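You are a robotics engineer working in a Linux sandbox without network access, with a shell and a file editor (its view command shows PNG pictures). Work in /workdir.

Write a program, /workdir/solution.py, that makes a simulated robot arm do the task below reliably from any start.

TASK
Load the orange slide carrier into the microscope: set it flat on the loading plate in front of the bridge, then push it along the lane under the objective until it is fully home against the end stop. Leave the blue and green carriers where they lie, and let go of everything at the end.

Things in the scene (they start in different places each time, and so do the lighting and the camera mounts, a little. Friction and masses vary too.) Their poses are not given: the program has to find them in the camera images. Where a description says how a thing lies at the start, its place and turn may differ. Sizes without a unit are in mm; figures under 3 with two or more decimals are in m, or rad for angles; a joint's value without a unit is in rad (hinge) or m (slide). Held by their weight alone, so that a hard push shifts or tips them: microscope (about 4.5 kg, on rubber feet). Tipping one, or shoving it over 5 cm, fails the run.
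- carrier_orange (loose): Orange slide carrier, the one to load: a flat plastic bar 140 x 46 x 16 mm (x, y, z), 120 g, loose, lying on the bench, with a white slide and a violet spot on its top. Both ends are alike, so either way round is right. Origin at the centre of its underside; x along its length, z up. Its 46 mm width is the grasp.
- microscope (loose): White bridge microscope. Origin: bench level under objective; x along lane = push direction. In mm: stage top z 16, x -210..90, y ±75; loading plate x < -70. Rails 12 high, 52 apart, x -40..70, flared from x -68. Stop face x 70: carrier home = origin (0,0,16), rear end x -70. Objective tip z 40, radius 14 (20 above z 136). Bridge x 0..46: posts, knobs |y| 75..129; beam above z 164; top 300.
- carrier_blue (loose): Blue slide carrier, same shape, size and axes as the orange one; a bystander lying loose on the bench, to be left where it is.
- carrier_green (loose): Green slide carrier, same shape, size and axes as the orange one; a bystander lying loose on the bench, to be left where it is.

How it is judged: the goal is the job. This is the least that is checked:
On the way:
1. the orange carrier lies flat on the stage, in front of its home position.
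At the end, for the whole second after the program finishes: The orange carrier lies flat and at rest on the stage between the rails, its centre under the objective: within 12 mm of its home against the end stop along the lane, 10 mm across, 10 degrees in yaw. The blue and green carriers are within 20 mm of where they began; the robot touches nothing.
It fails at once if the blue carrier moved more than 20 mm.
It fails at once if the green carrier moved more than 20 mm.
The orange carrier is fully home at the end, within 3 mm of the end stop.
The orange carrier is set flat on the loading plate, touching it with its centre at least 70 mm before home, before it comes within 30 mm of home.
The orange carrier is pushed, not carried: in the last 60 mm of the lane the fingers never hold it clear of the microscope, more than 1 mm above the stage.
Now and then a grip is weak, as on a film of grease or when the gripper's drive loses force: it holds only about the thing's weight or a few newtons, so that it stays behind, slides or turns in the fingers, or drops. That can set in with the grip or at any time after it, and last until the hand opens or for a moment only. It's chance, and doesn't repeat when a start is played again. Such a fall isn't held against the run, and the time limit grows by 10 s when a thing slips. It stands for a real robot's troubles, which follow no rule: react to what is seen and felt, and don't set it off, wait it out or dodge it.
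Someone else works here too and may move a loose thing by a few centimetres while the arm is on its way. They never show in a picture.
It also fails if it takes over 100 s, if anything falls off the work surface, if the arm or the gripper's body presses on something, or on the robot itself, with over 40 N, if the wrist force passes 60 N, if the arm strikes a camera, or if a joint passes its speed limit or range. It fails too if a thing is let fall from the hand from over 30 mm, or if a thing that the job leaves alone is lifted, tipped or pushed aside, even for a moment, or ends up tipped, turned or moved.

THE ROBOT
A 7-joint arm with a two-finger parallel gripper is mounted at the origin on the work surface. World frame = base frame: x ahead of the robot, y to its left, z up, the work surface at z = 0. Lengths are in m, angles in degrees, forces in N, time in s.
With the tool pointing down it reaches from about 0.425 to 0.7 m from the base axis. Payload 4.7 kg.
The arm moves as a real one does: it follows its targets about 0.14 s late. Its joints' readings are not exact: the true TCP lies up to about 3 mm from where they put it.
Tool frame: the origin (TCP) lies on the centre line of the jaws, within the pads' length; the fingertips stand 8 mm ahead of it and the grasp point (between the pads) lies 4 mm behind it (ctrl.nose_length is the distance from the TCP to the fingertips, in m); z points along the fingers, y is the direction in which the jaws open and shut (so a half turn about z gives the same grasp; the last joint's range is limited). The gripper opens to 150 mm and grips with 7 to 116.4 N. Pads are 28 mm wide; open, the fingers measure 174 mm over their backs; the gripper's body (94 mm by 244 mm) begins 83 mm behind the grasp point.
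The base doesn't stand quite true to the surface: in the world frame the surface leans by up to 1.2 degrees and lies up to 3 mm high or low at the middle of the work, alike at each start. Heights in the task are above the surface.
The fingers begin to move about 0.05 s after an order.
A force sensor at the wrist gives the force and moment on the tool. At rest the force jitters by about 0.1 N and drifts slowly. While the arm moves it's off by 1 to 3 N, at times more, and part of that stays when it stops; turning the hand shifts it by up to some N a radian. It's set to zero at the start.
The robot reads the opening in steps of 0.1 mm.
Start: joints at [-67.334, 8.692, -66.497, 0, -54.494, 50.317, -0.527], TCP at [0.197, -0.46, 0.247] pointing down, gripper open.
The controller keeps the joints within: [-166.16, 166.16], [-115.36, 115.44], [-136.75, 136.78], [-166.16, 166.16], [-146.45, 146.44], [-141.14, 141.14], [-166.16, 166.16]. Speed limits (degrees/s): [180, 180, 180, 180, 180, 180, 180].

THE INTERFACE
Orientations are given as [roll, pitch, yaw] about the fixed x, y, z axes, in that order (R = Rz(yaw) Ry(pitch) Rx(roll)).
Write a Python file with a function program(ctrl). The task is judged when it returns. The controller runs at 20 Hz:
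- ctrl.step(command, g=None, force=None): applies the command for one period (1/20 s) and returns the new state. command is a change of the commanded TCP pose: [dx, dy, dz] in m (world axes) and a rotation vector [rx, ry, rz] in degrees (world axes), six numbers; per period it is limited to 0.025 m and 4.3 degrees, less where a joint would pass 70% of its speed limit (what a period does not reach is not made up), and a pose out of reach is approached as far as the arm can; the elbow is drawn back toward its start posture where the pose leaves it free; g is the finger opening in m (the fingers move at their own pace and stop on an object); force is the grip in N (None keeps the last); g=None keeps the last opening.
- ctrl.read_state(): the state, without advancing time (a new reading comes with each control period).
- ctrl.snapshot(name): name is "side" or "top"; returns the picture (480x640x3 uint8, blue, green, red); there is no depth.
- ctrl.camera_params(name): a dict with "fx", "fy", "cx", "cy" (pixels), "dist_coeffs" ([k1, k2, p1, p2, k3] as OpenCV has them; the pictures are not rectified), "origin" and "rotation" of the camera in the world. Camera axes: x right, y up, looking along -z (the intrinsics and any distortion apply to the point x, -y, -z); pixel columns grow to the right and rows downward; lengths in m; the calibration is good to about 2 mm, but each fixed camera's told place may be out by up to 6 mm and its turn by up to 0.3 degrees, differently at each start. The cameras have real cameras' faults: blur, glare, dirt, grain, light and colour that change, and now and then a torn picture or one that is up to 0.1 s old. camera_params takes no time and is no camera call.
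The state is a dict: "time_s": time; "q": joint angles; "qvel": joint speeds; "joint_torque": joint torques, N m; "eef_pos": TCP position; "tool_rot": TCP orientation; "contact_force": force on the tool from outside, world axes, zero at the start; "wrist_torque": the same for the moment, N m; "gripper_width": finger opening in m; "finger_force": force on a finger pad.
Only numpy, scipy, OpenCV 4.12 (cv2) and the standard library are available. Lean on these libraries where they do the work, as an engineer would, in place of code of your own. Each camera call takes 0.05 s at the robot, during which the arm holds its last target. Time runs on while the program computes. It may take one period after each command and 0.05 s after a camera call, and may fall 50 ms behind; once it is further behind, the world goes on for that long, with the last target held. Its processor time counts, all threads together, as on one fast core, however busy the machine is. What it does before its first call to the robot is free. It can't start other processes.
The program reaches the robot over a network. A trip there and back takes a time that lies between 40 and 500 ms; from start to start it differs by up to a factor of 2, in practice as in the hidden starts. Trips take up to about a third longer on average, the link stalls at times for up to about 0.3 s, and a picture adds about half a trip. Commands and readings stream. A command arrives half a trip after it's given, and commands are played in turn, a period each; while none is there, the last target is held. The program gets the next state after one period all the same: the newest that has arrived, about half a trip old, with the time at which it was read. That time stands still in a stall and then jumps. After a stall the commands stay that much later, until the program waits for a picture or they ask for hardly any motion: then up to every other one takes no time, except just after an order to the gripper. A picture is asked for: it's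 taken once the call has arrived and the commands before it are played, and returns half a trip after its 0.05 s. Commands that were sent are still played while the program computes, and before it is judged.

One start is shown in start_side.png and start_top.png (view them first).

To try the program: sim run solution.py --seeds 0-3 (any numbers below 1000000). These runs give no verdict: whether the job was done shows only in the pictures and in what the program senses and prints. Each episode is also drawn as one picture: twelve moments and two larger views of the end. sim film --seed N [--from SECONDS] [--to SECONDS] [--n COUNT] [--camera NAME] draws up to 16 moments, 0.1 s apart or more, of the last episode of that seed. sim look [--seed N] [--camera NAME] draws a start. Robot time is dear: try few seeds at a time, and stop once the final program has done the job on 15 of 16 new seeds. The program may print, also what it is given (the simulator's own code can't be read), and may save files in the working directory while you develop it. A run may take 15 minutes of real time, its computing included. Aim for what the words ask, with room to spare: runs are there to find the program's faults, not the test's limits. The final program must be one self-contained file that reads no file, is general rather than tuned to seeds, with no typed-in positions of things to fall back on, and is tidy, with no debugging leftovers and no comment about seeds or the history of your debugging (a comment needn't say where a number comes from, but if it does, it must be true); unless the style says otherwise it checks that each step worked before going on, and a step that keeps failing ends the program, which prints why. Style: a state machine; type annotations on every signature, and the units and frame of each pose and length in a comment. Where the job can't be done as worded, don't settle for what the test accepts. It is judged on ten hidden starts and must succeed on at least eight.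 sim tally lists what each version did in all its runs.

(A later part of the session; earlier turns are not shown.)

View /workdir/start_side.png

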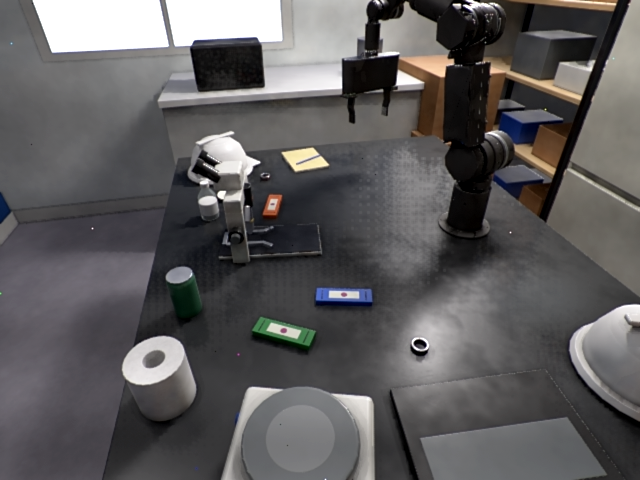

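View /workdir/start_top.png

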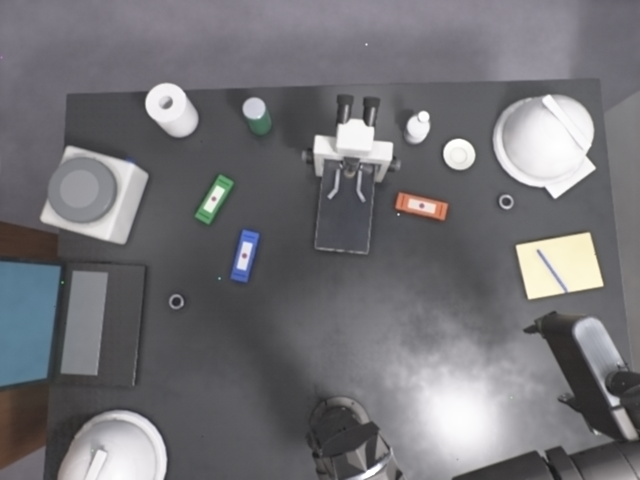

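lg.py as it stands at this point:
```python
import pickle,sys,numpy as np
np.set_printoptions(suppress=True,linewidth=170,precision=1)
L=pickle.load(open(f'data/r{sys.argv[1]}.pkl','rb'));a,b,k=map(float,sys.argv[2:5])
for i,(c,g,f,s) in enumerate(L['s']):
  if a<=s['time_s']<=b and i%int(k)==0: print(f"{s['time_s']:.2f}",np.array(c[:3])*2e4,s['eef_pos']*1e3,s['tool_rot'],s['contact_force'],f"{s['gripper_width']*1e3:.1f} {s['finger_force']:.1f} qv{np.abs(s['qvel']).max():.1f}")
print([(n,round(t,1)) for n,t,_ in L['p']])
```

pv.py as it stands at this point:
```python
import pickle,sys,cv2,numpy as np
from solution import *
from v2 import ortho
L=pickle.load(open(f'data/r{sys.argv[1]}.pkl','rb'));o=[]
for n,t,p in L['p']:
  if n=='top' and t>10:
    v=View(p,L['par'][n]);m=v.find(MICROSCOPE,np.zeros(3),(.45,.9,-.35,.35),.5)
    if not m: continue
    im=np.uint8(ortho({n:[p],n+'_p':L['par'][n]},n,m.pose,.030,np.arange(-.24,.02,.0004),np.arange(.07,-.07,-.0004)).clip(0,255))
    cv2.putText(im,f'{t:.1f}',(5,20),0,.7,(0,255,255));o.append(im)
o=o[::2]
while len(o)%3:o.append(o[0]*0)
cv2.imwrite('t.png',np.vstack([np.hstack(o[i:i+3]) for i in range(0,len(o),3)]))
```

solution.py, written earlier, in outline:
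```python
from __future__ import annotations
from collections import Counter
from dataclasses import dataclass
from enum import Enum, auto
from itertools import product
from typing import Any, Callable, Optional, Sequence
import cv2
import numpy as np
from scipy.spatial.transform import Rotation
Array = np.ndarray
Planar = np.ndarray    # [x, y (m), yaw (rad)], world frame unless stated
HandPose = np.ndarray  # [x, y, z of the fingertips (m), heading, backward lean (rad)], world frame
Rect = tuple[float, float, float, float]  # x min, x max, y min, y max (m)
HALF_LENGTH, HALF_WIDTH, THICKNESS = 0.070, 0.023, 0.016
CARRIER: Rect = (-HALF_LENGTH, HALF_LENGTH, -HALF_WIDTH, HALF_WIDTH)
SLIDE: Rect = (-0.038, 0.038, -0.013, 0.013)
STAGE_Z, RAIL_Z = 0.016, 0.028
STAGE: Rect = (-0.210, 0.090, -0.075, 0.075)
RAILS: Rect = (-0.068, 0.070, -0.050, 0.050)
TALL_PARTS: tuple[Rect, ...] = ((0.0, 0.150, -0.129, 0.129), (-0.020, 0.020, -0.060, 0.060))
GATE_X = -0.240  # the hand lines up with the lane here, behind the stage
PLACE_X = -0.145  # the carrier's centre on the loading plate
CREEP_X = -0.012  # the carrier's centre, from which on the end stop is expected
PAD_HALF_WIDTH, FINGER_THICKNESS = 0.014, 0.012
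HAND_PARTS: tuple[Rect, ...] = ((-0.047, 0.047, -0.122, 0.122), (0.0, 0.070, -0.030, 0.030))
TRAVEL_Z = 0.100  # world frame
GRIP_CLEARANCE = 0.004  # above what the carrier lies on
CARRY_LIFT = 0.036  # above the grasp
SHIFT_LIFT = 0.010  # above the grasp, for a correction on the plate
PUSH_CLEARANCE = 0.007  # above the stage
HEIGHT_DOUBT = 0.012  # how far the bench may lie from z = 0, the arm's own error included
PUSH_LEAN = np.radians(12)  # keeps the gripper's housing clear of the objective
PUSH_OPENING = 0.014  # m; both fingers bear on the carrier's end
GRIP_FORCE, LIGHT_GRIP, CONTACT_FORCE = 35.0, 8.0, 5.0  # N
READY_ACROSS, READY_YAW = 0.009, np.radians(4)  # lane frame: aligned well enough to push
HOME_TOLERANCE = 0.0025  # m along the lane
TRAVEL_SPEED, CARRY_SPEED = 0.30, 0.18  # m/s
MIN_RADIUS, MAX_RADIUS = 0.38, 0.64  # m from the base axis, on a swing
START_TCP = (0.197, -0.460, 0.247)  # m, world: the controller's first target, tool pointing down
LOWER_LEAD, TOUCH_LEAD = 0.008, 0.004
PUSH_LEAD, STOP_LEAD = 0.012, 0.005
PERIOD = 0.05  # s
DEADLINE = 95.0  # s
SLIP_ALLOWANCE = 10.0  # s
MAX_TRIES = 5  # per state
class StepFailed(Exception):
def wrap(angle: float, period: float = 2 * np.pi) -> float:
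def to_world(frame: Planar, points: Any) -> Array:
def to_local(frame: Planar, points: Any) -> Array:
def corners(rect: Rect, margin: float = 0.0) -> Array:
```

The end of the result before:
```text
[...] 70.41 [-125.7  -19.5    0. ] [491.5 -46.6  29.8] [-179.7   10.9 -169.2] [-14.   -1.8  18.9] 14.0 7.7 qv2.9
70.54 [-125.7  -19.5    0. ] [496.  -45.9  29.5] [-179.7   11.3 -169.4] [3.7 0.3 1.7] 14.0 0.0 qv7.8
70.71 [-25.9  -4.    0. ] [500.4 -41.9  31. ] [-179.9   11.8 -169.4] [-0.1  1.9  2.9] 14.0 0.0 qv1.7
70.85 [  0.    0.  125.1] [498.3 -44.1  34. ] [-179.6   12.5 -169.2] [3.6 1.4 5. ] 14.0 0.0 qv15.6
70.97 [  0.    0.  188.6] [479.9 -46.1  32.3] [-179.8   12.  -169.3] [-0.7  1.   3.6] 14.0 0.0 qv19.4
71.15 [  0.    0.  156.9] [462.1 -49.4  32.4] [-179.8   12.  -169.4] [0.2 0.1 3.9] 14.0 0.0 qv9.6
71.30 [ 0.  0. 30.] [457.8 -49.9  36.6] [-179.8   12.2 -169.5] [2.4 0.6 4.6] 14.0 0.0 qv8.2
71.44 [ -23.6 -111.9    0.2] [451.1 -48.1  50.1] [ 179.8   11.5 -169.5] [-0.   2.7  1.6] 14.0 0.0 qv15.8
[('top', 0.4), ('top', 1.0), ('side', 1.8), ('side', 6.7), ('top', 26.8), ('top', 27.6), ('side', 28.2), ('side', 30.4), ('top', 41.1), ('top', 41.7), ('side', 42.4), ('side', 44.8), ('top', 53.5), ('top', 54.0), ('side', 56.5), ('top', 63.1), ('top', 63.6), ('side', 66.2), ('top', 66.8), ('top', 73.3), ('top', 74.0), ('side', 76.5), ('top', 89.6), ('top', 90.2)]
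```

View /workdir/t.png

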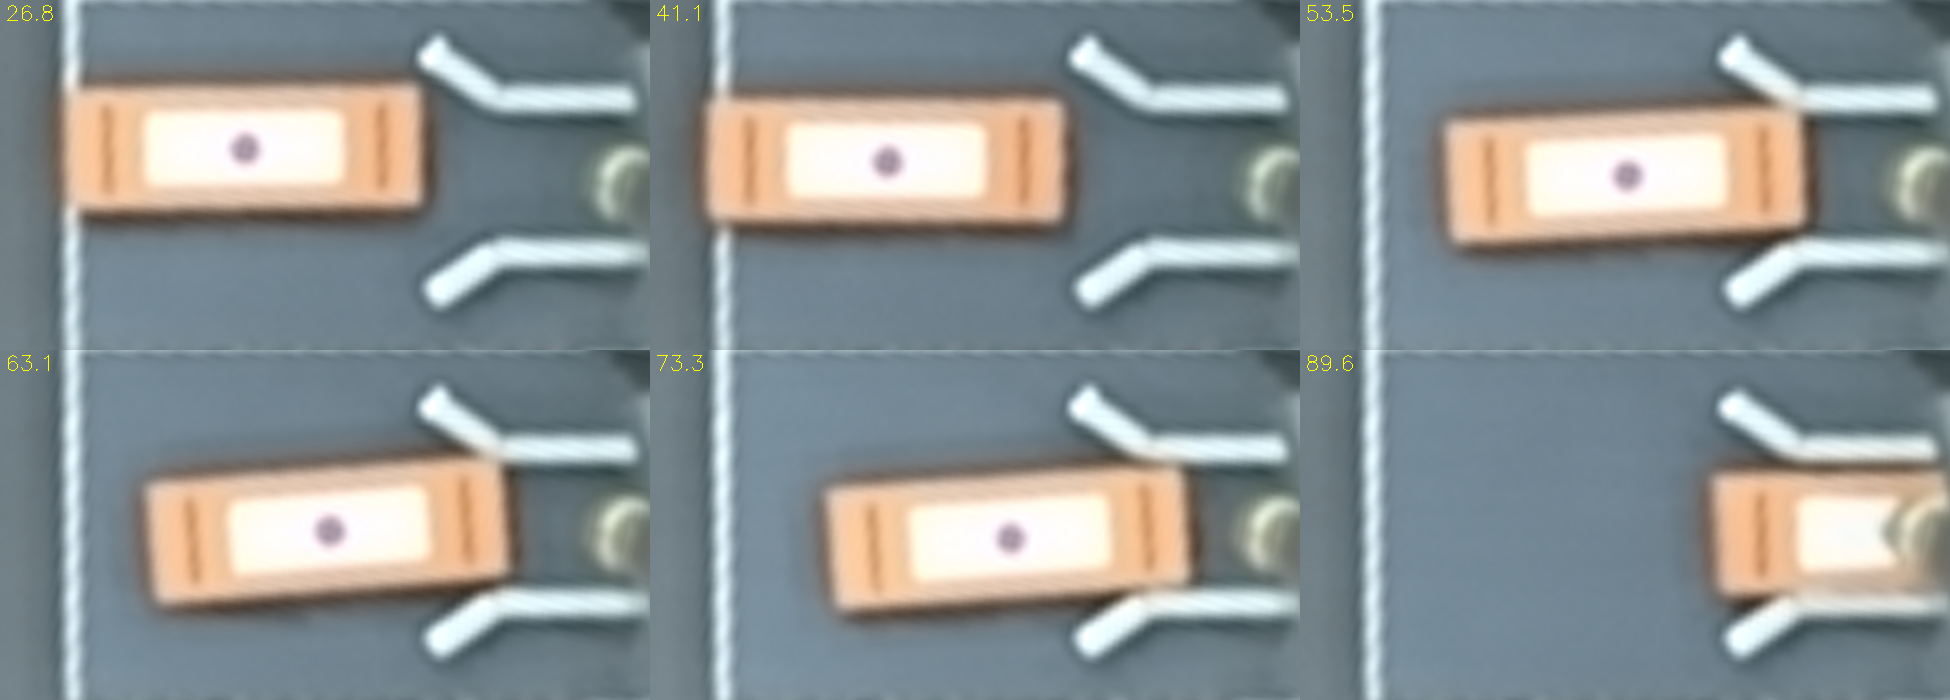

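```bash
cd /workdir; python3 - <<'E'
import pickle,numpy as np
for k in (37438,34839,34572):
  L=pickle.load(open(f'data/r{k}.pkl','rb'));last=-9
  F=np.array([np.linalg.norm(s['contact_force']) for *_,s in L['s']]);T=np.array([s['time_s'] for *_,s in L['s']])
  print(k,[(round(T[i],1),round(F[i])) for i in range(len(F)) if F[i]>11 and F[i]==F[max(0,i-20):i+20].max()])
  Q=np.array([s['q'] for *_,s in L['s']]);print(Q.min(0).round(),Q.max(0).round())
E
python3 lg.py 37438 9 14 3; python3 lg.py 37438 26 33 5; python3 pv.py 34839
```

View /workdir/t.png

View /workdir/pics/film_13_19.png

```text
37438 [(np.float64(12.3), 34), (np.float64(20.0), 20), (np.float64(22.2), 14), (np.float64(39.3), 17)]
[ -68.  -20. -120.   -9.  -60.   18.   -4.] [ 40.   9. -67.   0. -42.  50.  50.]
34839 [(np.float64(7.9), 17), (np.float64(18.1), 19), (np.float64(20.1), 23), (np.float64(36.2), 19)]
[ -68.  -25. -123.   -1.  -55.   16.  -27.] [ -8.  39. -52.   0. -39.  50.   3.]
34572 [(np.float64(5.2), 21), (np.float64(12.5), 19), (np.float64(22.0), 17), (np.float64(23.6), 15), (np.float64(39.3), 19)]
[ -68.  -10. -112.   -1.  -58.   17.  -53.] [ 37.  41. -50.   2. -38.  52.  -1.]
9.07 [  0.    0.  -17.6] [336.7 290.7  29.6] [ 180.    -0.  -135.7] [-0.3 -1.2  3. ] 90.0 0.0 qv1.2
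9.22 [ 0.   0.  -8.9] [336.8 290.8  27.8] [ 180.     0.  -135.7] [-0.3 -0.9  3.6] 90.0 0.0 qv1.2
9.38 [ 0.  0. -1.] [336.7 290.8  25.2] [ 180.     0.  -135.7] [ 0.2 -1.2  3. ] 90.0 0.0 qv1.4
9.53 [ 0.   0.  -7.6] [336.7 290.8  22.5] [ 180.    -0.  -135.7] [-0.  -0.6  3. ] 90.0 0.0 qv1.4
9.69 [ 0.   0.  -8.8] [336.6 290.7  20.2] [ 180.    -0.  -135.7] [ 0.1 -0.7  3.4] 90.0 0.0 qv0.7
9.83 [ 0.   0.  -8.8] [336.7 290.8  19.5] [ 180.     0.  -135.7] [ 0.  -0.9  3.5] 90.0 0.0 qv0.2
9.95 [ 0.   0.  -8.8] [336.8 290.9  19.2] [ 180.     0.  -135.7] [ 0.2 -1.2  3.4] 90.0 0.0 qv0.4
10.12 [ 0.   0.  -8.8] [336.7 290.8  18. ] [ 180.     0.  -135.7] [-0.2 -1.2  3.4] 90.0 0.0 qv0.7
10.28 [ 0.   0.  -8.8] [336.7 290.8  16.7] [ 180.     0.  -135.7] [-0.6 -1.5  3.1] 90.0 0.0 qv0.7
10.39 [ 0.   0.  -4.5] [336.7 290.8  15.6] [ 180.    -0.  -135.7] [-0.4 -1.4  3.1] 90.0 0.0 qv0.7
10.56 [ 0.   0.  -8.8] [336.7 290.8  14.4] [ 180.     0.  -135.7] [-0.2 -0.6  3.3] 90.0 0.0 qv0.6
10.70 [ 0.   0.  -8.8] [336.7 290.8  13.2] [ 180.     0.  -135.7] [-0.3 -0.9  3.1] 90.0 0.0 qv0.7
10.87 [ 0.   0.  -8.8] [336.7 290.8  11.7] [ 180.    -0.  -135.7] [ 0.2 -0.7  3.1] 90.0 0.0 qv0.6
11.03 [ 0.   0.  -8.8] [336.7 290.8  10.4] [ 180.     0.  -135.7] [-0.4 -1.2  3.4] 90.0 0.0 qv0.6
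11.18 [ 0.   0.  -8.8] [336.7 290.8   9.1] [ 180.    -0.  -135.7] [-0.4 -1.3  3.5] 90.0 0.0 qv0.6
11.33 [ 0.   0.  -7.9] [336.7 290.8   7.8] [ 180.     0.  -135.7] [-0.  -0.8  3.2] 90.0 0.0 qv0.7
11.47 [ 0.   0.  -8.8] [336.7 290.8   6.7] [ 180.    -0.  -135.7] [ 0.2 -1.   3.3] 90.0 0.0 qv0.6
11.62 [ 0.   0.  -8.8] [336.7 290.8   5.6] [ 180.     0.  -135.7] [-0.2 -1.2  3.8] 90.0 0.0 qv0.7
11.78 [ 0.   0.  -8.8] [336.8 290.9   4.6] [ 180.     0.  -135.8] [ 0.4 -0.8  8.1] 90.0 2.8 qv2.6
11.92 [  0.    0.  340.2] [336.8 290.9   4.6] [ 180.    -0.  -135.8] [-2.3 -2.2 16.2] 90.0 6.3 qv0.5
12.08 [0. 0. 0.] [336.9 290.9   4.5] [ 180.    -0.  -135.9] [-4.2 -2.9 24.6] 90.0 10.7 qv0.2
12.22 [   0.    0. -180.] [336.9 290.9   4.5] [-180.    -0.  -135.9] [-5.3 -3.9 31.4] 90.0 13.9 qv0.2
12.38 [0. 0. 0.] [336.8 290.9   4.6] [-180.     0.  -135.8] [-1.1 -1.8 12.7] 90.0 4.7 qv2.7
12.53 [0. 0. 0.] [334.2 288.7   8.6] [ 180.    -0.4 -135.8] [-1.1 -1.8  4.1] 90.0 0.0 qv4.4
12.68 [0. 0. 0.] [335.5 289.8   9.4] [ 180.    -0.1 -135.8] [ 0.3 -0.8  1.8] 90.0 0.0 qv0.5
12.83 [0. 0. 0.] [335.9 290.1   9.7] [ 180.    -0.1 -135.7] [-0.  -1.   3.7] 90.0 0.0 qv1.2
12.98 [0. 0. 0.] [336.5 290.6   9.1] [ 180.    -0.  -135.7] [-0.  -0.8  3. ] 90.0 0.0 qv0.5
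13.12 [0. 0. 0.] [336.7 290.8   8.7] [ 180.     0.  -135.7] [-0.2 -0.9  3. ] 86.4 0.0 qv0.4
13.29 [0. 0. 0.] [336.8 290.9   8.5] [ 180.     0.  -135.7] [-0.3 -1.2  3.7] 51.8 0.0 qv0.1
13.43 [0. 0. 0.] [336.8 290.9   8.4] [ 180.     0.  -135.7] [-0.3 -1.   3.8] 45.8 34.9 qv0.3
13.58 [0. 0. 0.] [336.8 290.9   8.4] [ 180.     0.  -135.7] [-0.1 -1.   4. ] 45.8 34.9 qv0.1
13.72 [ 0.   0.  10.4] [336.8 290.9   8.4] [ 180.     0.  -135.7] [-0.  -1.2  4.3] 45.8 34.9 qv0.1
13.88 [ 0.   0.  57.4] [336.8 290.9   8.4] [ 180.     0.  -135.7] [-0.3 -1.4  4.6] 45.8 34.9 qv0.2
[('top', 0.4), ('top', 1.0), ('side', 1.6), ('side', 6.5), ('top', 24.4), ('top', 25.0), ('side', 25.6), ('side', 28.3), ('top', 42.0), ('top', 42.5)]
26.16 [-147.6  245.    -0.1] [432.3 -80.3 109.1] [-180.     0.4  169. ] [ 0.5 -1.7  2.7] 43.3 0.0 qv10.5
26.43 [-58.4 279.6  -0.2] [415.7 -41.2 109.2] [-180.     1.9  169.2] [ 0.7 -0.9  3. ] 14.2 0.0 qv28.1
26.68 [-76.9 196.   -0.3] [381.   16.9 109.7] [-179.8    3.9  169.4] [-1.2 -1.   3.9] 14.0 0.0 qv47.0
26.92 [-26.5  53.7  -0.1] [362.7  82.5 109.5] [-179.8    7.2  169.5] [ 0.8 -0.1  3.3] 14.0 0.0 qv57.8
27.15 [  0.    0.  -79.6] [342.7 138.5 108.9] [-179.7    9.8  170.2] [-0.7 -0.   3.6] 14.0 0.0 qv51.8
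27.42 [   0.     0.  -116.1] [328.3 169.3 108.6] [-179.7   11.4  170.8] [-0.8  0.9  3.1] 14.0 0.0 qv9.9
27.68 [  0.    0.  -61.4] [330.8 171.4  97.3] [180.   12.1 170.5] [ 0.6 -0.5  3.8] 14.0 0.0 qv10.6
28.48 [0. 0. 0.] [331.8 169.9  45.3] [-180.    12.   170.3] [ 0.2 -1.   3.3] 14.0 0.0 qv0.2
28.71 [  0.    0.  -17.6] [331.7 169.8  45.2] [-180.    12.   170.3] [ 0.2 -1.   3.2] 14.0 0.0 qv0.1
28.97 [  0.    0.  -17.6] [331.6 169.7  45.1] [-179.9   12.   170.3] [ 0.2 -0.8  3.3] 14.0 0.0 qv0.1
29.23 [  0.    0.  -17.1] [331.5 169.9  42.5] [-180.    12.   170.3] [ 0.1 -0.9  3.5] 14.0 0.0 qv1.7
29.46 [  0.    0.  -16.3] [331.6 169.7  38.5] [-179.9   12.   170.3] [ 0.5 -0.5  3.3] 14.0 0.0 qv1.6
29.73 [26.  -4.6  0. ] [331.6 169.8  34.2] [-179.9   12.   170.3] [-0.  -1.1  3.8] 14.0 0.0 qv1.6
29.97 [26.  -4.6  0. ] [331.6 169.8  30.3] [-179.9   12.   170.3] [ 0.2 -1.   2.3] 14.0 0.0 qv1.4
30.18 [ 4.9 -0.9  0. ] [333.  168.2  27.7] [-179.8   11.9  170.3] [ 0.4 -0.8  3.2] 14.0 0.0 qv3.3
30.46 [26.  -4.6  0. ] [339.3 165.9  26.9] [-179.7   11.9  170.4] [ 0.1 -0.4  3.2] 14.0 0.0 qv4.0
30.73 [25.  -8.4  0. ] [345.  166.7  28.7] [-179.9   12.1  170.3] [ 0.1 -0.6  3.2] 14.0 0.0 qv1.6
30.98 [25.  -8.4  0. ] [350.  166.8  29.1] [-180.    12.1  170.3] [-0.4 -0.8  2.9] 14.0 0.0 qv3.3
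31.22 [25.  -8.4  0. ] [355.2 165.8  29.1] [180.   12.1 170.3] [-0.2  0.2  3.5] 14.0 0.2 qv3.5
31.46 [17.4 -5.8  0. ] [360.2 163.8  29.1] [-180.    12.   170.3] [-0.2 -0.5  2.6] 14.0 0.2 qv3.4
31.71 [17.3 -5.8  0. ] [365.2 162.   29.1] [-180.    12.   170.3] [-0.  -0.6  3.2] 14.0 0.2 qv3.1
31.98 [21. -7.  0.] [370.6 160.2  29.1] [-179.9   12.   170.3] [-0.1 -0.2  3.2] 14.0 0.2 qv3.2
32.23 [19.6 -6.5  0. ] [375.7 158.5  29.1] [-179.9   12.   170.3] [-0.  -0.9  3.2] 14.0 0.2 qv2.5
32.46 [19.7 -3.5  0. ] [380.5 156.9  29.1] [-179.9   12.   170.3] [-0.6 -1.2  4. ] 14.0 0.2 qv3.1
32.73 [20.9 -3.7  0. ] [386.  155.1  29.1] [-179.9   12.   170.3] [-0.5 -0.8  3.5] 14.0 0.2 qv2.4
32.98 [26.  -4.6  0. ] [391.2 154.   29.1] [-179.9   12.   170.3] [-0.   0.6  3.2] 14.0 0.3 qv3.0
[('top', 0.4), ('top', 1.0), ('side', 1.6), ('side', 6.5), ('top', 24.4), ('top', 25.0), ('side', 25.6), ('side', 28.3), ('top', 42.0), ('top', 42.5)]
```

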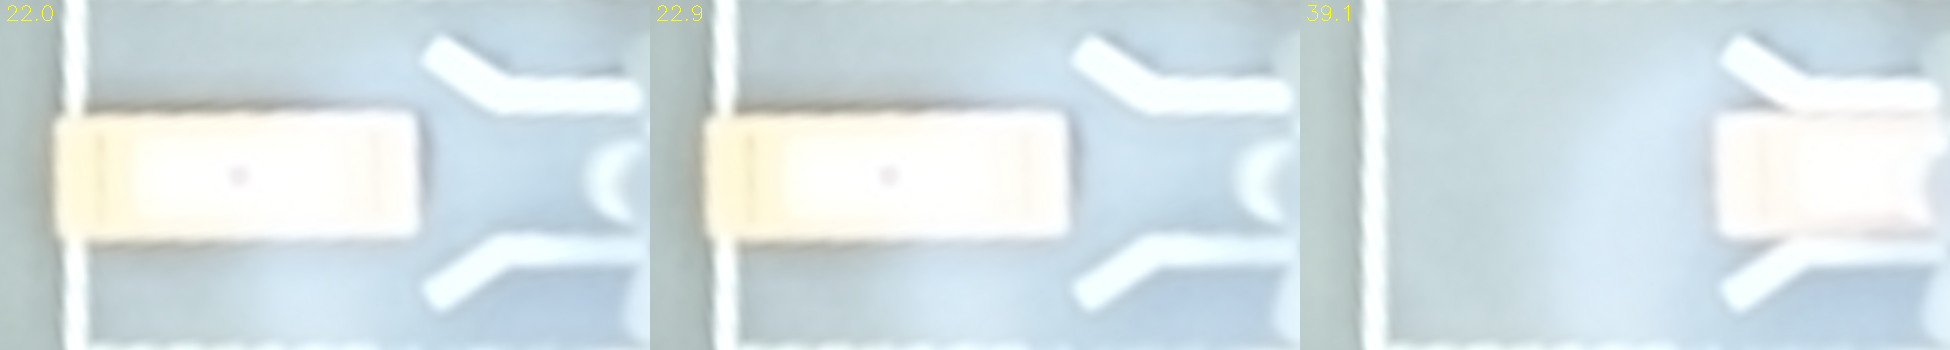

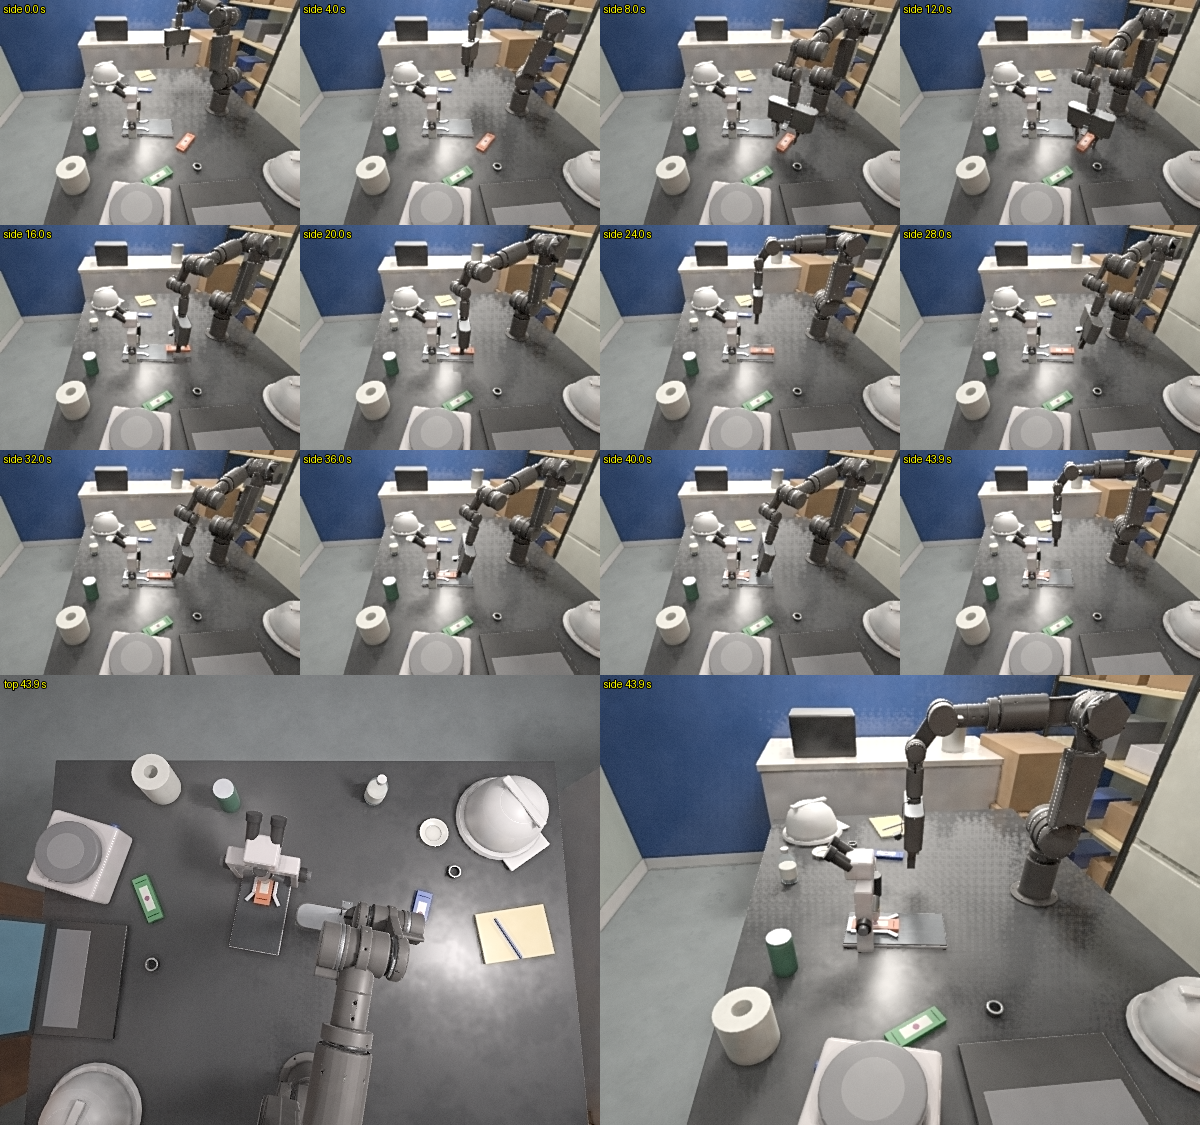

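```bash
cd /workdir; python3 lg.py 34572 4.2 6.2 1; sim film --seed 22 --from 4.2 --to 5.7 --n 12 --camera side; cat > tv4.py <<'E'
import pickle,glob,cv2,numpy as np,dataclasses
from solution import *
def f(s,m):
    if s is None: return 'None'
    p=to_local(m.pose,s.pose[:2])*1e3
    return f"{p[0]:.1f} {p[1]:.1f} {np.degrees(wrap(s.pose[2]-m.pose[2],np.pi)):.2f} ({s.score:.2f})"
parts=((prism(corners(CARRIER),0,THICKNESS),.25),(prism(corners(CARRIER),THICKNESS),.9),(prism(corners(SLIDE),THICKNESS),1.))
B=Model(parts,(-.082,.082,-.035,.035),lambda p:np.ascontiguousarray(p[...,2]),.002,.1)
BR=dataclasses.replace(B,window=(-.084,-.030,-.029,.029))
O=dataclasses.replace(ORANGE,min_score=.1);OR=dataclasses.replace(ORANGE_REAR,min_score=.1)
for fn in sorted(glob.glob('data/r*.pkl')):
  L=pickle.load(open(fn,'rb'));print(fn)
  for n,t,p in L['p']:
    if n!='top':continue
    v=View(p,L['par'][n]);m=v.find(MICROSCOPE,np.zeros(3),(.45,.9,-.35,.35),.5)
    if not m: print(round(t,1),'no mic');continue
    o=v.find(O,np.zeros(3),Eyes.BENCH_AREA,np.pi/2,.016*(t>10))
    print(round(t,1),f'mic {m.score:.2f}','col',f(o,m),'| bright',o and f(v.refine(B,o.pose,.016*(t>10)),m),'| rear',f(v.find(OR,m.pose,(-.12,.012,-.009,.009),0,.016),m),'| brear',f(v.find(BR,m.pose,(-.12,.012,-.009,.009),0,.016),m))
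E
python3 tv4.py
```

```text
4.22 [112.6 266.8 -41.4] [430.1 -55.  165.1] [ 179.6   -0.6 -157.3] [ 0.2 -2.6  3.4] 90.0 0.0 qv36.3
4.29 [ 99.  270.4 -38.7] [439.1 -37.7 162. ] [ 179.6   -0.6 -153.7] [ 0.3 -0.5  2.8] 90.0 0.0 qv35.4
4.33 [ 98.2 268.2 -38.4] [444.6 -26.8 160. ] [ 179.6   -0.5 -151.5] [ 1.6 -0.6  3.7] 90.0 0.0 qv34.7
4.39 [ 97.3 265.8 -38.1] [452.4 -11.5 157.4] [ 179.7   -0.5 -148.5] [ 1.  -1.4  2.9] 90.0 0.0 qv33.7
4.44 [ 88.1 265.9 -36.6] [459.1   1.6 155.2] [ 179.7   -0.4 -146. ] [0.3 0.5 2.3] 90.0 0.0 qv33.0
4.48 [ 77.8 266.2 -35. ] [464.6  12.6 153.4] [ 179.8   -0.3 -144. ] [1.  0.9 3.1] 90.0 0.0 qv32.4
4.54 [ 76.8 263.  -34.6] [471.9  28.1 150.9] [ 179.8   -0.2 -141.2] [3.1 1.7 3.2] 90.0 0.0 qv31.5
4.60 [ 75.8 259.5 -34.1] [478.4  43.6 148.5] [ 179.8   -0.2 -138.5] [ 2.  -0.2  3.6] 90.0 0.0 qv30.7
4.64 [ 65.8 258.2 -32.8] [482.7  54.7 146.8] [ 179.8   -0.3 -136.6] [2.3 0.7 4.2] 90.0 0.0 qv29.9
4.69 [ 53.6 257.1 -31.2] [487.8  68.  144.9] [ 179.8   -0.3 -134.4] [ 3.1 -1.3  3.2] 90.0 0.0 qv29.0
4.69 [ 52.7 252.8 -30.7] [487.8  68.  144.9] [ 179.8   -0.3 -134.4] [ 3.1 -1.3  3.2] 90.0 0.0 qv29.0
4.69 [ 51.8 248.2 -30.1] [487.8  68.  144.9] [ 179.8   -0.3 -134.4] [ 3.1 -1.3  3.2] 90.0 0.0 qv29.0
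4.69 [ 50.8 243.4 -29.5] [487.8  68.  144.9] [ 179.8   -0.3 -134.4] [ 3.1 -1.3  3.2] 90.0 0.0 qv29.0
4.69 [ 31.1 241.5 -27.6] [487.8  68.  144.9] [ 179.8   -0.3 -134.4] [ 3.1 -1.3  3.2] 90.0 0.0 qv29.0
4.69 [ 27.8 236.6 -26.8] [487.8  68.  144.9] [ 179.8   -0.3 -134.4] [ 3.1 -1.3  3.2] 90.0 0.0 qv29.0
4.99 [ 27.2 230.9 -26.1] [509.4 143.7 135.1] [ 179.8   -0.1 -123. ] [2.8 4.2 2.4] 90.0 0.0 qv16.4
5.05 [ 26.5 225.  -25.5] [510.9 146.7 135.1] [ 179.8   -0.1 -122.3] [1.9 1.1 3.5] 90.0 0.0 qv5.2
5.09 [ 25.7 218.9 -24.8] [512.6 145.3 135.3] [ 179.9   -0.1 -122.5] [2.4 0.3 3.3] 90.0 0.0 qv4.3
5.14 [ 14.5 213.2 -23.5] [514.1 143.5 135.6] [ 179.8   -0.2 -122.6] [ 1.1 -0.9  3.8] 90.0 0.0 qv11.4
5.20 [  4.1 207.3 -22.2] [515.8 141.4 135.3] [-180.    -1.  -122.4] [  2.3 -20.9   2. ] 90.0 0.0 qv12.9
5.24 [  3.9 200.3 -21.4] [518.5 149.8 134.4] [-180.    -0.8 -121.5] [ 3.5 -2.8  3.5] 90.0 0.0 qv21.4
5.29 [  3.8 193.  -20.7] [521.7 163.1 133.1] [ 179.9   -0.5 -120. ] [ 2.3 -1.7  1.2] 90.0 0.0 qv19.3
5.34 [  3.6 185.5 -19.9] [524.  175.9 131.6] [ 179.9   -0.4 -118.4] [ 3.1 -4.   2. ] 90.0 0.0 qv22.4
5.39 [  3.5 177.8 -19. ] [526.2 188.2 130. ] [ 179.8   -0.4 -116.8] [ 3.9 -3.4  4. ] 90.0 0.0 qv21.0
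5.44 [  3.3 169.7 -18.2] [528.5 200.  128.4] [ 179.8   -0.4 -115.2] [2.5 0.1 3.4] 90.0 0.0 qv20.4
5.49 [ -7.8 161.1 -16.8] [530.5 211.5 127. ] [ 179.8   -0.4 -113.7] [3.5 0.4 4.5] 90.0 0.0 qv20.5
5.53 [-13.1 152.5 -15.7] [531.9 221.4 125.8] [ 179.8   -0.4 -112.4] [3.1 0.6 4.7] 90.0 0.0 qv20.7
5.57 [-12.3 143.7 -14.8] [532.9 229.2 124.9] [ 179.8   -0.4 -111.4] [2.7 0.8 4.9] 90.0 0.0 qv20.8
5.64 [-11.5 134.7 -13.8] [535.  246.2 122.9] [ 179.8   -0.4 -109.2] [ 0.9 -0.1  4.1] 90.0 0.0 qv20.7
5.68 [-10.7 125.4 -12.9] [536.  255.4 121.8] [ 179.8   -0.4 -108. ] [ 0.7 -0.4  3.5] 90.0 0.0 qv20.2
5.74 [ -9.9 115.8 -11.9] [536.9 267.9 120.4] [ 179.8   -0.4 -106.5] [ 2.  -0.7  3.9] 90.0 0.0 qv19.5
5.80 [ -9.1 106.  -10.9] [537.5 280.  119. ] [ 179.7   -0.4 -105. ] [1.6 0.  4. ] 90.0 0.0 qv19.2
5.85 [-8.2 95.9 -9.9] [537.9 290.  117.9] [ 179.7   -0.4 -103.8] [ 2.1 -1.2  4.2] 90.0 0.0 qv18.9
5.89 [-7.3 85.6 -8.8] [538.1 298.1 117. ] [ 179.7   -0.4 -102.8] [ 2.8 -0.3  3.8] 90.0 0.0 qv18.8
5.92 [-6.4 75.  -7.7] [538.3 302.8 116.5] [ 179.7   -0.4 -102.2] [ 1.5 -0.4  4. ] 90.0 0.0 qv18.7
5.99 [-5.5 64.2 -6.6] [538.6 316.4 115. ] [ 179.7   -0.4 -100.6] [ 1.1 -0.2  4. ] 90.0 0.0 qv17.9
6.03 [-4.6 53.1 -5.5] [538.6 323.5 114.2] [179.7  -0.4 -99.7] [1.1 0.8 3.6] 90.0 0.0 qv16.9
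6.06 [-3.6 41.8 -4.3] [538.6 327.7 113.7] [179.7  -0.4 -99.2] [0.9 0.  3.4] 90.0 0.0 qv16.7
6.06 [-2.6 30.1 -3.1] [538.6 327.7 113.7] [179.7  -0.4 -99.2] [0.9 0.  3.4] 90.0 0.0 qv16.7
6.06 [-1.6 18.3 -1.9] [538.6 327.7 113.7] [179.7  -0.4 -99.2] [0.9 0.  3.4] 90.0 0.0 qv16.7
[('top', 0.2), ('top', 0.8), ('side', 1.3), ('side', 6.9), ('top', 25.9), ('top', 26.4), ('side', 26.9), ('side', 29.2), ('top', 42.2), ('top', 42.6)]
picture: /workdir/pics/part_0_22.png
data/r34048.pkl
0.4 mic 0.72 col -101.9 310.9 -13.50 (0.96) | bright -103.2 310.9 -13.56 (0.94) | rear None | brear -23.1 -11.0 -14.20 (0.40)
1.0 mic 0.72 col -101.8 310.9 -13.52 (0.96) | bright -103.2 310.9 -13.57 (0.94) | rear None | brear -22.7 -14.1 -17.38 (0.43)
26.8 mic 0.56 col -142.8 10.5 0.61 (0.98) | bright -143.4 11.0 0.53 (0.87) | rear -32.9 12.1 1.22 (0.74) | brear -122.9 11.6 1.43 (0.73)
27.6 mic 0.56 col -142.8 10.5 0.61 (0.98) | bright -143.4 11.0 0.53 (0.87) | rear -33.0 12.1 1.21 (0.74) | brear -122.9 11.7 1.45 (0.73)
41.1 mic 0.56 col -146.0 5.3 -0.15 (0.98) | bright -146.4 6.0 -0.27 (0.88) | rear -36.2 5.0 -0.01 (0.74) | brear -69.6 5.6 -0.16 (0.65)
41.7 mic 0.56 col -146.0 5.3 -0.12 (0.98) | bright -146.4 6.0 -0.25 (0.89) | rear -36.1 5.1 0.08 (0.73) | brear -69.7 5.7 -0.12 (0.66)
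53.5 mic 0.57 col -109.2 -0.3 2.63 (0.97) | bright -110.5 0.3 2.62 (0.86) | rear -109.0 -0.0 3.08 (0.97) | brear -110.3 -0.1 2.46 (0.95)
54.0 mic 0.57 col -109.2 -0.3 2.63 (0.97) | bright -110.5 0.3 2.62 (0.86) | rear -109.0 0.0 3.10 (0.97) | brear -110.3 -0.0 2.51 (0.95)
63.1 mic 0.57 col -108.3 -2.6 4.47 (0.97) | bright -109.7 -2.0 4.49 (0.86) | rear -108.1 -2.4 4.56 (0.97) | brear -109.4 -2.2 4.28 (0.95)
63.6 mic 0.57 col -108.4 -2.6 4.47 (0.97) | bright -109.7 -2.0 4.49 (0.86) | rear -108.1 -2.4 4.56 (0.97) | brear -109.4 -2.1 4.33 (0.95)
66.8 no mic
73.3 mic 0.58 col -95.9 -5.3 4.26 (0.97) | bright -97.4 -4.6 4.14 (0.82) | rear -95.7 -5.1 4.42 (0.97) | brear -97.2 -4.7 4.14 (0.95)
74.0 mic 0.58 col -95.9 -5.3 4.24 (0.97) | bright -97.4 -4.6 4.14 (0.82) | rear -95.7 -5.1 4.39 (0.97) | brear -97.2 -4.7 4.12 (0.95)
89.6 mic 0.67 col -1.8 -2.7 0.79 (0.73) | bright -5.0 -11.3 -8.10 (0.30) | rear -0.9 -1.8 2.14 (0.97) | brear -3.3 -2.0 1.16 (0.83)
90.2 mic 0.67 col -1.8 -2.7 0.81 (0.73) | bright -5.0 -11.4 -8.20 (0.31) | rear -0.9 -1.7 2.15 (0.97) | brear -3.3 -1.9 1.24 (0.83)
data/r34572.pkl
0.2 mic 0.76 col -144.8 421.6 85.94 (0.90) | bright -145.0 421.6 86.06 (0.93) | rear None | brear 16.4 -5.0 7.50 (0.52)
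0.8 mic 0.77 col -144.8 421.8 85.98 (0.93) | bright -145.2 421.6 86.06 (0.92) | rear None | brear 15.9 12.0 -1.47 (0.52)
25.9 mic 0.61 col -146.5 -0.4 0.49 (0.96) | bright -146.4 0.0 0.47 (0.86) | rear -38.2 1.6 1.48 (0.72) | brear -113.7 -0.0 0.28 (0.65)
26.4 mic 0.61 col -146.6 -0.3 0.60 (0.96) | bright -146.4 0.0 0.49 (0.89) | rear -37.5 0.5 0.38 (0.73) | brear -70.7 0.5 0.33 (0.62)
42.2 mic 0.72 col -0.0 0.1 0.07 (0.76) | bright -1.4 -6.4 -5.23 (0.23) | rear 0.8 0.4 0.56 (0.97) | brear -2.6 -2.2 -2.03 (0.77)
42.6 mic 0.72 col 0.1 0.1 0.08 (0.76) | bright -1.4 -6.3 -5.13 (0.23) | rear 0.8 0.4 0.59 (0.97) | brear -2.6 -1.9 -1.70 (0.77)
data/r34839.pkl
0.3 mic 0.84 col 10.7 -275.0 3.15 (0.85) | bright 10.2 -274.6 3.78 (0.82) | rear None | brear None
0.7 mic 0.82 col 11.7 -274.8 3.28 (0.91) | bright 11.2 -274.7 3.60 (0.85) | rear None | brear None
3.7 mic 0.82 col 10.7 -275.4 3.66 (0.51) | bright 9.0 -272.1 6.96 (0.57) | rear None | brear -38.7 -6.7 -7.77 (0.50)
22.0 mic 0.63 col -148.8 0.1 1.09 (0.82) | bright -146.0 -0.5 0.78 (0.82) | rear None | brear -127.1 -0.3 0.45 (0.70)
22.5 mic 0.64 col -147.4 -0.4 0.70 (0.94) | bright -146.5 -0.6 0.74 (0.89) | rear -36.3 -0.7 -0.40 (0.71) | brear -69.9 0.2 0.46 (0.69)
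22.9 mic 0.63 col -148.9 0.1 1.21 (0.81) | bright -146.0 -0.6 0.77 (0.82) | rear None | brear -126.2 -0.4 0.33 (0.71)
38.7 mic 0.75 col 2.6 1.2 1.20 (0.63) | bright -5.8 -0.9 -0.65 (0.25) | rear 3.3 2.3 2.68 (0.89) | brear -2.4 0.9 1.33 (0.85)
39.1 mic 0.74 col -263.1 301.4 15.23 (0.43) | bright None | rear 4.8 2.6 3.03 (0.82) | brear -3.2 1.5 1.56 (0.84)
data/r35873.pkl
0.3 mic 0.86 col -82.1 208.6 -49.47 (0.97) | bright -82.8 208.3 -49.51 (0.92) | rear None | brear -30.6 5.5 8.31 (0.28)
0.8 mic 0.86 col -82.2 208.7 -49.47 (0.97) | bright -82.8 208.3 -49.50 (0.91) | rear None | brear -30.9 3.3 5.92 (0.34)
6.5 mic 0.87 col -81.9 208.7 -49.59 (0.97) | bright -82.4 208.4 -49.60 (0.93) | rear None | brear -33.6 5.8 11.03 (0.33)
7.1 mic 0.87 col -81.9 208.7 -49.57 (0.97) | bright -82.4 208.4 -49.61 (0.93) | rear None | brear -32.9 7.5 12.76 (0.31)
34.6 mic 0.67 col -142.8 2.7 0.46 (0.95) | bright -143.3 2.3 0.39 (0.84) | rear -33.5 2.1 -0.97 (0.75) | brear -45.0 2.8 0.02 (0.65)
35.1 mic 0.67 col -142.8 2.7 0.44 (0.95) | bright -143.3 2.3 0.38 (0.84) | rear -33.6 1.8 -1.19 (0.75) | brear -45.0 2.6 -0.20 (0.66)
56.6 mic 0.80 col -1.5 -0.2 -0.74 (0.73) | bright -3.1 0.8 0.61 (0.24) | rear 0.1 0.4 0.14 (0.98) | brear -2.0 -1.2 -1.07 (0.82)
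57.1 mic 0.80 col -1.5 -0.2 -0.80 (0.73) | bright -3.1 0.7 0.36 (0.24) | rear 0.1 0.3 0.08 (0.98) | brear -2.0 -1.2 -1.08 (0.82)
data/r37438.pkl
0.4 mic 0.70 col -270.5 120.9 53.90 (0.95) | bright -270.2 120.0 53.88 (0.87) | rear None | brear -25.0 20.9 28.25 (0.45)
1.0 mic 0.70 col -270.5 120.9 53.90 (0.95) | bright -270.2 120.0 53.92 (0.87) | rear None | brear -24.5 15.9 22.56 (0.40)
24.4 mic 0.56 col -147.0 5.2 0.50 (0.96) | bright -146.9 4.7 0.50 (0.84) | rear -39.3 5.7 -0.38 (0.74) | brear -48.5 5.9 0.81 (0.66)
25.0 mic 0.56 col -147.0 5.2 0.48 (0.96) | bright -146.9 4.7 0.49 (0.84) | rear -39.3 5.5 -0.53 (0.74) | brear -48.7 5.8 0.71 (0.65)
42.0 mic 0.70 col -2.7 2.4 0.58 (0.69) | bright -3.0 12.3 9.78 (0.33) | rear -0.5 1.6 -0.88 (0.97) | brear -2.2 6.3 4.56 (0.75)
42.5 mic 0.70 col -2.7 2.4 0.51 (0.68) | bright -3.0 12.3 9.82 (0.33) | rear -0.7 1.6 -0.85 (0.97) | brear -2.2 6.3 4.56 (0.75)
```

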